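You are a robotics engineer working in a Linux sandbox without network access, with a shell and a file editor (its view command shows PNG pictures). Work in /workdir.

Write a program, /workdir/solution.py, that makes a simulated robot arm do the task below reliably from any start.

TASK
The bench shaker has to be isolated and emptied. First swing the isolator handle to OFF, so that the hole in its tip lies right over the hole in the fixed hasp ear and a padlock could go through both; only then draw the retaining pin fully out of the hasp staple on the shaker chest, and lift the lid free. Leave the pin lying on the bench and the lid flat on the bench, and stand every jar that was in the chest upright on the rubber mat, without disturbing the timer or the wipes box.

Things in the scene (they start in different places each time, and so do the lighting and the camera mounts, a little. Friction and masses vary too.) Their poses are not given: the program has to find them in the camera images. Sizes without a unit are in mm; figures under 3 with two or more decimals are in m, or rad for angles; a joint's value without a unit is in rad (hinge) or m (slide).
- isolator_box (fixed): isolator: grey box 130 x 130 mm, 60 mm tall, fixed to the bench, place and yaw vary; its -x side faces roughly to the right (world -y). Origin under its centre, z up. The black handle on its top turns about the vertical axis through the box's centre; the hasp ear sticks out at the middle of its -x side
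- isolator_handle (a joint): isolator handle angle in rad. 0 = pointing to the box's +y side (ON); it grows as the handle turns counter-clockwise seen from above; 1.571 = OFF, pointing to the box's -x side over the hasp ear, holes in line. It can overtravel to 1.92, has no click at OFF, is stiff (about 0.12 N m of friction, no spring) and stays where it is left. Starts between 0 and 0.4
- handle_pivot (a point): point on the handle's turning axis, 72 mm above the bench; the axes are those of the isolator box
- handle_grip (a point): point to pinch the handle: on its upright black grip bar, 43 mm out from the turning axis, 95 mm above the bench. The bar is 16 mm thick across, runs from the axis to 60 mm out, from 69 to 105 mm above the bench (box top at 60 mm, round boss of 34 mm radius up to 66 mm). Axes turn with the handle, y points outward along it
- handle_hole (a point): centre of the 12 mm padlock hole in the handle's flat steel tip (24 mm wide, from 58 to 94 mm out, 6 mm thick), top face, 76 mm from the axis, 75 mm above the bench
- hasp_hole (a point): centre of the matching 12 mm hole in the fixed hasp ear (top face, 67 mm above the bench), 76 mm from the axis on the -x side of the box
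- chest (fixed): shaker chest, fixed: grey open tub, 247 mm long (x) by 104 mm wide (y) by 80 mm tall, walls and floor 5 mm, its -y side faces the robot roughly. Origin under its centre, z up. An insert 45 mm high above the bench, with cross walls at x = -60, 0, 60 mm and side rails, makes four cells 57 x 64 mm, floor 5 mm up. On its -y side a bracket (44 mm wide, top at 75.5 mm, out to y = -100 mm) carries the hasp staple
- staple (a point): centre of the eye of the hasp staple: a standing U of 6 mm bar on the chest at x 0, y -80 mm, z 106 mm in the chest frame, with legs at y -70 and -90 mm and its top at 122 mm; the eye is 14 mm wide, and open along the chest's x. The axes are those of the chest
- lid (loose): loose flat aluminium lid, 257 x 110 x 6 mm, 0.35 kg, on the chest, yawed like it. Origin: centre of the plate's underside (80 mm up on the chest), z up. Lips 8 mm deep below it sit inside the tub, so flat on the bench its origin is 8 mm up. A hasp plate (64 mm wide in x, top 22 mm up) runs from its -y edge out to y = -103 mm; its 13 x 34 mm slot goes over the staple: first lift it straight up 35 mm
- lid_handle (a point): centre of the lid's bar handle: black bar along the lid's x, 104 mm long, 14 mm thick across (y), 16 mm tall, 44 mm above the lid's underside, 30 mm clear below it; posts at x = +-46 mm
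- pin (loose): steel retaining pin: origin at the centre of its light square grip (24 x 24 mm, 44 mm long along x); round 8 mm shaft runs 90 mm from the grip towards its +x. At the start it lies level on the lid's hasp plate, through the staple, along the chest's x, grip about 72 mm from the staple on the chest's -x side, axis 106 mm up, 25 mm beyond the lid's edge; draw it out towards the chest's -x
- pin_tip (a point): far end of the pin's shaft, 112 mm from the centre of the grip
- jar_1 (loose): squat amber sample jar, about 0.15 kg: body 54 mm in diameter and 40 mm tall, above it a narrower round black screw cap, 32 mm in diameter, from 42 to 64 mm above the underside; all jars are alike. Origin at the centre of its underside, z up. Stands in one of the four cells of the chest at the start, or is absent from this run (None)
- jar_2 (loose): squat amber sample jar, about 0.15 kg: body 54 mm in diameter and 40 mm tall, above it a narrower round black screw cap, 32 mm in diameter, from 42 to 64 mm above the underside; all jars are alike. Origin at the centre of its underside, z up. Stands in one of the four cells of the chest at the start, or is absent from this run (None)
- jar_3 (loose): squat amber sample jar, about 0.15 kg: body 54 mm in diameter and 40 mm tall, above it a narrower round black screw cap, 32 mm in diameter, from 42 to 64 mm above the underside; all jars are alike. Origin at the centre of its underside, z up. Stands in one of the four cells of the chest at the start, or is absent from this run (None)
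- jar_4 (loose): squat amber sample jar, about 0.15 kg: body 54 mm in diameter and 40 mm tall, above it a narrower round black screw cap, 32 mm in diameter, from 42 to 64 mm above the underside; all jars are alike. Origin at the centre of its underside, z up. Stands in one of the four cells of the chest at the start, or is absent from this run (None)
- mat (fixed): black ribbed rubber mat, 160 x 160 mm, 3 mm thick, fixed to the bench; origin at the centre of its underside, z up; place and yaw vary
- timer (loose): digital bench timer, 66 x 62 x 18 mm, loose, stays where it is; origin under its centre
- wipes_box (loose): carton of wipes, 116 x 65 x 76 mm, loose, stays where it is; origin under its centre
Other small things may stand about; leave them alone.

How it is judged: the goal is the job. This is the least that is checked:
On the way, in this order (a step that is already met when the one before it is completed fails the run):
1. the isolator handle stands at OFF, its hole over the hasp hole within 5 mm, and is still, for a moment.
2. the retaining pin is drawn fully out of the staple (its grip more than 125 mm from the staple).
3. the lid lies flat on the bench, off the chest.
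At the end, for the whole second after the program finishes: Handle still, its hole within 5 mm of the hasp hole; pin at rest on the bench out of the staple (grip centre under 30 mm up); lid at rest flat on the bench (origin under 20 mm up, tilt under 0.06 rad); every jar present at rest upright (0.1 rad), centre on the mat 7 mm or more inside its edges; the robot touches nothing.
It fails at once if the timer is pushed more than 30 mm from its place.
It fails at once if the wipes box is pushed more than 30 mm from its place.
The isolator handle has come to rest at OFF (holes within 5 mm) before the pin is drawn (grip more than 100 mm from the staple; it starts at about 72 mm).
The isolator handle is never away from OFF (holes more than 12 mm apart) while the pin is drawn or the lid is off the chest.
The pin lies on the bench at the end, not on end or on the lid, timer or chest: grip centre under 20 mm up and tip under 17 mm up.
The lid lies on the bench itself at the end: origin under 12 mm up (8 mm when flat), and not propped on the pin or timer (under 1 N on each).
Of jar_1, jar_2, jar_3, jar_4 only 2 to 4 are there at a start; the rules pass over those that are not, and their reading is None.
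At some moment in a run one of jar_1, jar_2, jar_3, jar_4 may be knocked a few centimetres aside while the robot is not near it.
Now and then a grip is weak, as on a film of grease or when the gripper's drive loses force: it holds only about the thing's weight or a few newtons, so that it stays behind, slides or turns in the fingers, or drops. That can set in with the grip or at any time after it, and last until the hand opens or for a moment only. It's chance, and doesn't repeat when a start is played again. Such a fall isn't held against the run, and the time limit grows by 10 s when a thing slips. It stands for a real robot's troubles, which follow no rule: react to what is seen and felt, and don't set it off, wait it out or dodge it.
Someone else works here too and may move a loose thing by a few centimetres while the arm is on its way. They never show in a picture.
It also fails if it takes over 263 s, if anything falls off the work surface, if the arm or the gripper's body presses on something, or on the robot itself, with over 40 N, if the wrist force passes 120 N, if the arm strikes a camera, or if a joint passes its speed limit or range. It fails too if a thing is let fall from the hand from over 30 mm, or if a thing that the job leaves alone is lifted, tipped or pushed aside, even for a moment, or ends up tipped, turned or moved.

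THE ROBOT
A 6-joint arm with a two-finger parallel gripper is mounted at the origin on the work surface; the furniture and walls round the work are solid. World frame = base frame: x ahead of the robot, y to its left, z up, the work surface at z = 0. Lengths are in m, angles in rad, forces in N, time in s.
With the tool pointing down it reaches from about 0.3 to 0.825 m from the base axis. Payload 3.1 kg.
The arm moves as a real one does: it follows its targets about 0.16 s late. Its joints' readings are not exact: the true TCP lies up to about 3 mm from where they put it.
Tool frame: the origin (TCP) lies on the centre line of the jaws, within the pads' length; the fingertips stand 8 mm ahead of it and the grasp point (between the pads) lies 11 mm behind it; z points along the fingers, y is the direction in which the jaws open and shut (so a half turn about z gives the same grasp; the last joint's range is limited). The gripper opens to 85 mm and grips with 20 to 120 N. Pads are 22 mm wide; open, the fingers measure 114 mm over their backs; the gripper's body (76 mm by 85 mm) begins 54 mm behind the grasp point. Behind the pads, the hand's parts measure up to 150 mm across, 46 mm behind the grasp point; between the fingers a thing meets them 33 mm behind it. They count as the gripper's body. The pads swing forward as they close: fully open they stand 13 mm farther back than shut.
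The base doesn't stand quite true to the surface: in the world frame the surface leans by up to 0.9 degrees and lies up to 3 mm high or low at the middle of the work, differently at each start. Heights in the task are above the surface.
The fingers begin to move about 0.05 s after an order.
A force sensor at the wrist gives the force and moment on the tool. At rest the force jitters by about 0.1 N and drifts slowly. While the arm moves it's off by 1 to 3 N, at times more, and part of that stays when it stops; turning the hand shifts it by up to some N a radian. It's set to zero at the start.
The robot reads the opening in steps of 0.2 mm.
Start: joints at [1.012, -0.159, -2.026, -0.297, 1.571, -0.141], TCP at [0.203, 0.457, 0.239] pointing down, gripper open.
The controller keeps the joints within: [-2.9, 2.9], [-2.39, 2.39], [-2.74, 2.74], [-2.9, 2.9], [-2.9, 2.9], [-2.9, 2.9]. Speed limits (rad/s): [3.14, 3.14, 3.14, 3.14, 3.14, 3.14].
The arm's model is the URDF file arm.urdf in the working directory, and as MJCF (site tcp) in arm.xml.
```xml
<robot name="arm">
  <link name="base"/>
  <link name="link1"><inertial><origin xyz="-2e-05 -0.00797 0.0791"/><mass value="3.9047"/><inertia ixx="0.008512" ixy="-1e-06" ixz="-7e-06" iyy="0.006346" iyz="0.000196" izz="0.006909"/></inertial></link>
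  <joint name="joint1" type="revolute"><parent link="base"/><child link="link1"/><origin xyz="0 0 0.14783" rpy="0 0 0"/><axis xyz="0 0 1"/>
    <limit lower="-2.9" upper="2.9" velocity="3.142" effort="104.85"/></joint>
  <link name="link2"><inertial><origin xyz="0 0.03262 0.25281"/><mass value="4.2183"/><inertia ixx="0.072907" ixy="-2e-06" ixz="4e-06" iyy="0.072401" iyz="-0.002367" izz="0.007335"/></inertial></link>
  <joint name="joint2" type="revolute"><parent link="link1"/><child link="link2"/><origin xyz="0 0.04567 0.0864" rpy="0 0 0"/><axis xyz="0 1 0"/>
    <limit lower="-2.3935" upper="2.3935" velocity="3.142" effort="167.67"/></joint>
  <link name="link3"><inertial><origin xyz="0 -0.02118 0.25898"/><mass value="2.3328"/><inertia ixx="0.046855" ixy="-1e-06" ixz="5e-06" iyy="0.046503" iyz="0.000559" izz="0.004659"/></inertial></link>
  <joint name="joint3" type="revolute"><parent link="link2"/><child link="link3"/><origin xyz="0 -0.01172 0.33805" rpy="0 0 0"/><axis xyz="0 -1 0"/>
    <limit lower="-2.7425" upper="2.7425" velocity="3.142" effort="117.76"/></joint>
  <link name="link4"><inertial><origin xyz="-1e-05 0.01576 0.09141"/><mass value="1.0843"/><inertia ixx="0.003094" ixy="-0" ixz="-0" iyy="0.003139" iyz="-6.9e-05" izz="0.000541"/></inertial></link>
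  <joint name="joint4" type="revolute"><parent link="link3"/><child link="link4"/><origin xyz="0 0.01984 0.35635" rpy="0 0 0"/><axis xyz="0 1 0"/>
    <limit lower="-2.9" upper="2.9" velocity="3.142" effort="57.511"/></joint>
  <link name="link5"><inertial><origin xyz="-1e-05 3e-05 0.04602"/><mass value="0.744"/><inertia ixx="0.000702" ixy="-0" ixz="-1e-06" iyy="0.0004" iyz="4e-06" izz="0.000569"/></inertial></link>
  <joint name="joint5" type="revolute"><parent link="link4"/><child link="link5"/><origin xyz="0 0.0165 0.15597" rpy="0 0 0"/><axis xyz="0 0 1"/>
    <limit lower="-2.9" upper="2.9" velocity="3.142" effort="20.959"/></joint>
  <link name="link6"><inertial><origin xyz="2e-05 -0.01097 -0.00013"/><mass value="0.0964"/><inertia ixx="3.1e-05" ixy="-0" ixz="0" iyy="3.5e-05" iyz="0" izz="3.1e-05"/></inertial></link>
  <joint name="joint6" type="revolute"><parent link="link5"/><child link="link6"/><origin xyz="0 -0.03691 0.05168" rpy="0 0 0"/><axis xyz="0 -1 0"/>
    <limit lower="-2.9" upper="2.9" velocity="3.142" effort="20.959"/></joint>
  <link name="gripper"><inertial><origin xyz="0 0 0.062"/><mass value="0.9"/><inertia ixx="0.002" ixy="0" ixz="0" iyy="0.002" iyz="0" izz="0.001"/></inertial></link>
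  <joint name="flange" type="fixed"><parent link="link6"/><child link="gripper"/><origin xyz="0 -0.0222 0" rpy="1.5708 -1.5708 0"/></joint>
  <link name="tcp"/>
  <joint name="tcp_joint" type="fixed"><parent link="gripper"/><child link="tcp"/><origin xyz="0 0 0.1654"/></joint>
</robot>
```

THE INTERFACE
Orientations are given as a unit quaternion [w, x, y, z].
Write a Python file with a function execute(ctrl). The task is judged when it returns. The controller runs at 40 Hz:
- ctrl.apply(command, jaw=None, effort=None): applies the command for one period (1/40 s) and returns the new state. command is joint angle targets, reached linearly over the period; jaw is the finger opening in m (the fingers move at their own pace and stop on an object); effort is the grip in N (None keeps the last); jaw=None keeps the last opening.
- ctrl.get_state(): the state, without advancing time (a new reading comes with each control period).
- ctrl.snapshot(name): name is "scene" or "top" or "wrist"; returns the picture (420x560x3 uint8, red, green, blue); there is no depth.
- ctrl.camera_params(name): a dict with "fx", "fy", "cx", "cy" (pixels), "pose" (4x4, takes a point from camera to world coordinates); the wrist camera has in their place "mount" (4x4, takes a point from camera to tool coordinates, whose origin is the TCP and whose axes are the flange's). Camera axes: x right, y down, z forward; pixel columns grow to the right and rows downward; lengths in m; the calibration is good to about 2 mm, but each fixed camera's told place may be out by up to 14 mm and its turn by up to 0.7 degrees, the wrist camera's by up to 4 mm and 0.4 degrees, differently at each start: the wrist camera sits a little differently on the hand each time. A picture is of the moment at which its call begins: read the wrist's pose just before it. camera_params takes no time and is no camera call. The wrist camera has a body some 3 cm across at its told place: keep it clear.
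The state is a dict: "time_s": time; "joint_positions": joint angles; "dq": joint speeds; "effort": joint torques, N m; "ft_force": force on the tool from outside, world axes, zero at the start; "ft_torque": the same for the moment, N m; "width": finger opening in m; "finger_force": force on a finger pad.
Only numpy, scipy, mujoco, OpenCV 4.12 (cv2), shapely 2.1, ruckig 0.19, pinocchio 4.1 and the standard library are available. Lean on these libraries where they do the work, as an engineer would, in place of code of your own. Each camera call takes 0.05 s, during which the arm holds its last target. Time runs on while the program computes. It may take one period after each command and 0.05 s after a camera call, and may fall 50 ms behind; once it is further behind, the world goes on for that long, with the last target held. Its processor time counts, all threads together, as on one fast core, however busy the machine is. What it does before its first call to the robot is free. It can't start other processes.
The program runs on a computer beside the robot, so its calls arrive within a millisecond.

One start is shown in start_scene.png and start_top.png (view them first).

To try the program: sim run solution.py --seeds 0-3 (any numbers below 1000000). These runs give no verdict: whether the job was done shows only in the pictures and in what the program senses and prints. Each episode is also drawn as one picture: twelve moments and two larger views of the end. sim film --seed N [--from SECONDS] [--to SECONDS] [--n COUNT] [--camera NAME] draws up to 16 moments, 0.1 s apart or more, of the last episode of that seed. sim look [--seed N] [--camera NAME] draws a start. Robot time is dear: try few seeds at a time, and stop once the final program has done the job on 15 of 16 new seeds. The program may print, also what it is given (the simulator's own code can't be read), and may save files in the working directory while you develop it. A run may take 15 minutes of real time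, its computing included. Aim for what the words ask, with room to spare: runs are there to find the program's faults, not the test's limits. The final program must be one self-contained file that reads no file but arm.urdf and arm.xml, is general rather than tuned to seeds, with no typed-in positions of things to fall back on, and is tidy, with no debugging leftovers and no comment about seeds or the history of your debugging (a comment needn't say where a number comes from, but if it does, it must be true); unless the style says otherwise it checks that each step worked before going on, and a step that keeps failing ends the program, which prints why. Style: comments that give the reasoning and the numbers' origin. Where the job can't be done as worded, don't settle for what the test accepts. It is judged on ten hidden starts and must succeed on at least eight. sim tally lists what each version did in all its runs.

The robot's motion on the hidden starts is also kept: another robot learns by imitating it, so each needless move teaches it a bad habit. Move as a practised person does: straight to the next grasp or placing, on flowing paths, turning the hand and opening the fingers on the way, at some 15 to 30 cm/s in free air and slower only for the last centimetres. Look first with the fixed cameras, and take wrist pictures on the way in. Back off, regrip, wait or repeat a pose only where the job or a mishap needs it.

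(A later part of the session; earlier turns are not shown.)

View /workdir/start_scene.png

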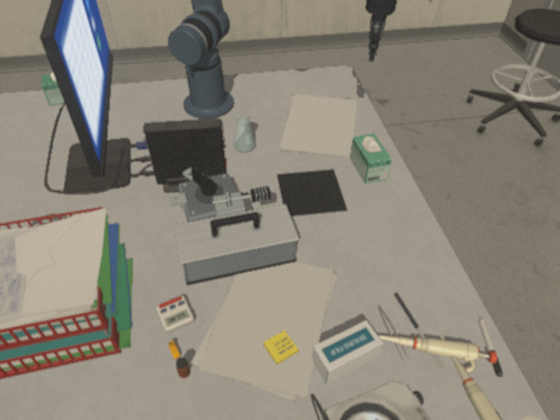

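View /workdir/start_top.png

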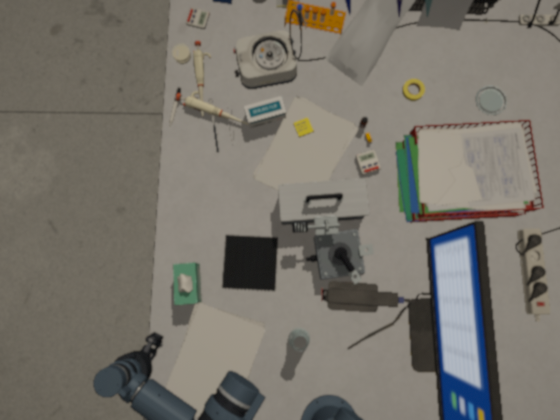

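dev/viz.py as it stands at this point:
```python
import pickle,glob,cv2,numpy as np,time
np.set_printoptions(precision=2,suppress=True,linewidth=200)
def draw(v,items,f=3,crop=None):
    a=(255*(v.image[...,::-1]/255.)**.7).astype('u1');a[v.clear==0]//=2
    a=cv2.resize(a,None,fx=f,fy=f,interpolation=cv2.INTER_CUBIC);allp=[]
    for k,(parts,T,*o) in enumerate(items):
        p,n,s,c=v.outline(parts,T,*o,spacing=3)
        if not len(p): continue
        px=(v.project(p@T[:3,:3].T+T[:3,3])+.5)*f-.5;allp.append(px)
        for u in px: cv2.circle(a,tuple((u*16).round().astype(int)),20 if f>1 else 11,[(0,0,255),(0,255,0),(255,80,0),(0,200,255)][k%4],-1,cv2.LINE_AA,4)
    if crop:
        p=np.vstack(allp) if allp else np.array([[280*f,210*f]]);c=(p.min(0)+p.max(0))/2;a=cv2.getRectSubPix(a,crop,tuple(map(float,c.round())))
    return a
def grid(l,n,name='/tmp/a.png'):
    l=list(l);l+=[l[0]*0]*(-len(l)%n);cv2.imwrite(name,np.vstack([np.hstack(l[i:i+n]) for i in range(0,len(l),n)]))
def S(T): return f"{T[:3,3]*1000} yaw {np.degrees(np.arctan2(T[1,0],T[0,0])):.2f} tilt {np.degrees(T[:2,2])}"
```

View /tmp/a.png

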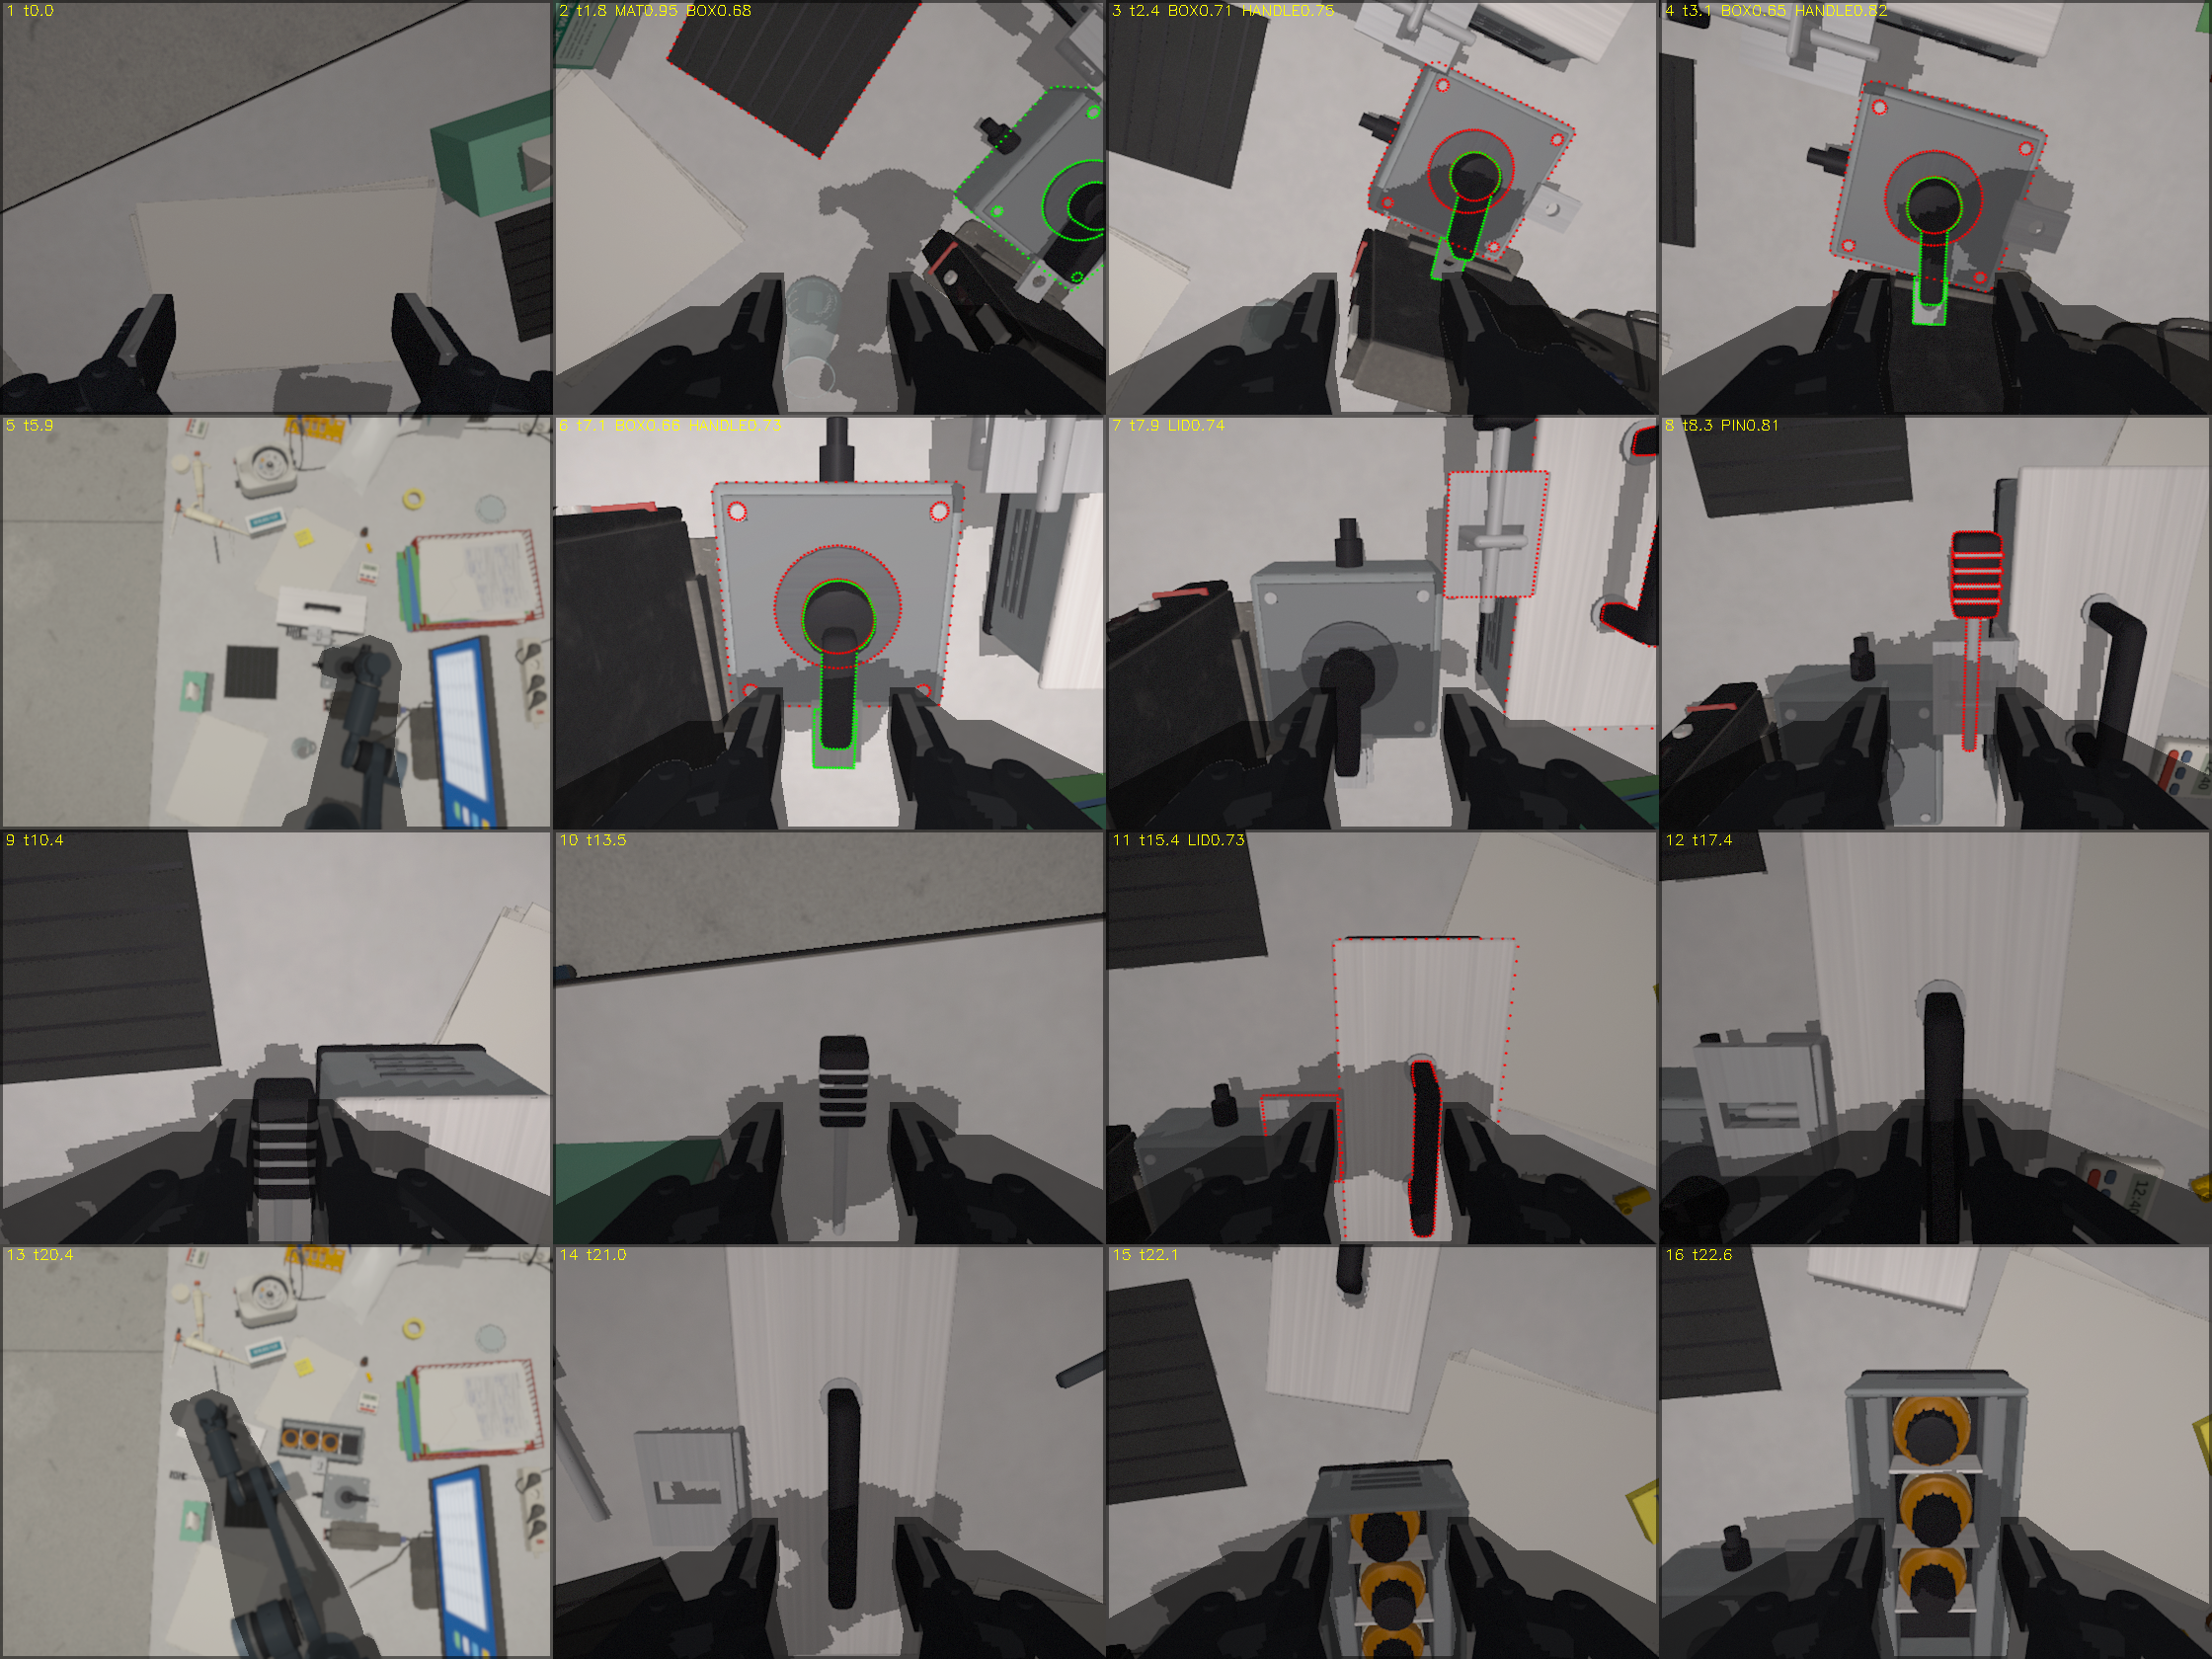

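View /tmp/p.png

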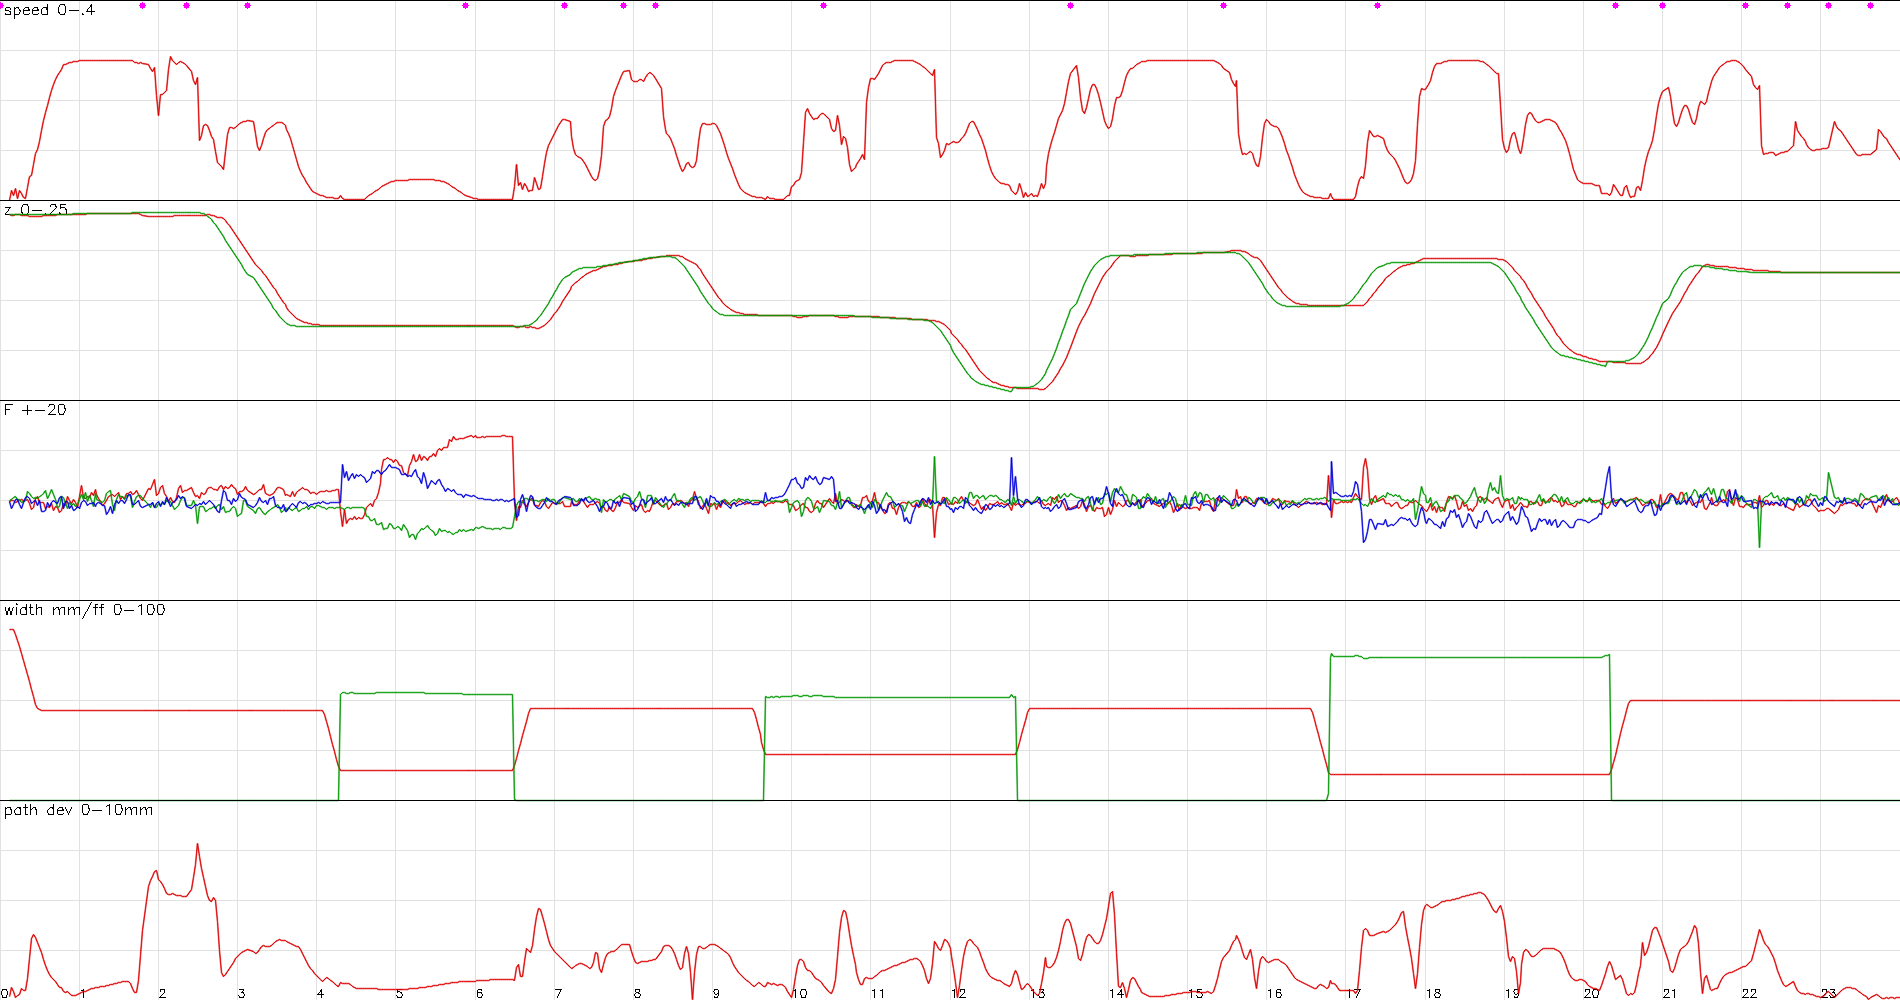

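```bash
cd /workdir; cat > dev/t3.py <<'E'
from viz import *
import build as B
from build import *
R=pickle.load(open(sorted(glob.glob('data/run_*'))[0],'rb'));o=[]
C=pose((.6364,.0293,-.002),-97.4*DEG)
J=[Part(disc(26.5,39),EITHER,0),Part(disc(16,42,64),DARK,1,.3)]
for i in (16,17,18):
    im,p,c,cl,t=R['views'][i];v=View(im,p,c);v.clear=cl;its=[]
    for x in (-.09,-.03,.03,.09):
        T=v.search(J,C@pose((x,0,.005)),.008,0);T,q=v.fit(J,T,doubt(5,2,0,0),reaches=(4,2));print(i,S(np.linalg.inv(C)@T),q);its.append((J,T))
    o.append(draw(v,its,3)[:1100,550:1150])
im,p,c,cl,t=R['views'][13];o.append(cv2.resize(im[150:260,265:325,::-1],None,fx=10,fy=10,interpolation=cv2.INTER_CUBIC));print(im[194,281:300])
grid(o,4)
print(R['views'][16][0][150:230:4,280])
E
python dev/t3.py
```

View /tmp/a.png

```text
16 [-89.9  -3.9   4.8] yaw 0.00 tilt [0. 0.] 0.645351861929014
16 [-27.9  -0.8   2.8] yaw -0.00 tilt [0. 0.] 0.7525474223748062
16 [30.7 -2.9  3.7] yaw -0.00 tilt [0. 0.] 0.5980498121523063
16 [83.2 -7.3  5.2] yaw -0.00 tilt [-0.  0.] 0.14210487253807033
17 [-90.4  -3.6   4.9] yaw 0.00 tilt [0. 0.] 0.902627274606264
17 [-31.5  -0.4   6.4] yaw 0.00 tilt [0. 0.] 0.6355398126222684
17 [30.4 -2.7  2. ] yaw -0.00 tilt [0. 0.] 0.7778501417073037
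17 [85.3 -8.1  5.1] yaw 0.00 tilt [ 0. -0.] 0.1211868514192324
18 [-91.1  -1.8   5.2] yaw -0.00 tilt [-0. -0.] 0.6548815456182313
18 [-30.5   0.    4.9] yaw 0.00 tilt [0. 0.] 0.8857861405881857
18 [26.7 -2.4  6.2] yaw -0.00 tilt [0. 0.] 0.6435183519396819
18 [84.   2.2  5.1] yaw 0.00 tilt [0. 0.] 0.1503499596537614
[[148 144 137]
 [129 127 122]
 [107 107 103]
 [ 86  82  77]
 [ 89  65  47]
 [111  68  27]
 [119  70  18]
 [106  62  20]
 [ 76  46  25]
 [ 48  36  31]
 [ 37  34  34]
 [ 34  33  33]
 [ 33  32  33]
 [ 33  32  32]
 [ 33  31  32]
 [ 33  32  32]
 [ 33  30  31]
 [ 42  32  29]
 [ 69  40  21]]
[[ 94  94  96]
 [ 92  64  49]
 [114  62  14]
 [120  68  20]
 [129  74  22]
 [  7  10   9]
 [  5   3   5]
 [ 20  17  21]
 [ 20  18  22]
 [ 22  22  23]
 [ 20  19  20]
 [ 20  19  21]
 [ 21  18  19]
 [ 18  18  18]
 [ 17  18  18]
 [ 17  16  17]
 [ 19  17  18]
 [ 16  15  17]
 [ 39  24  14]
 [ 93  87  87]]
```

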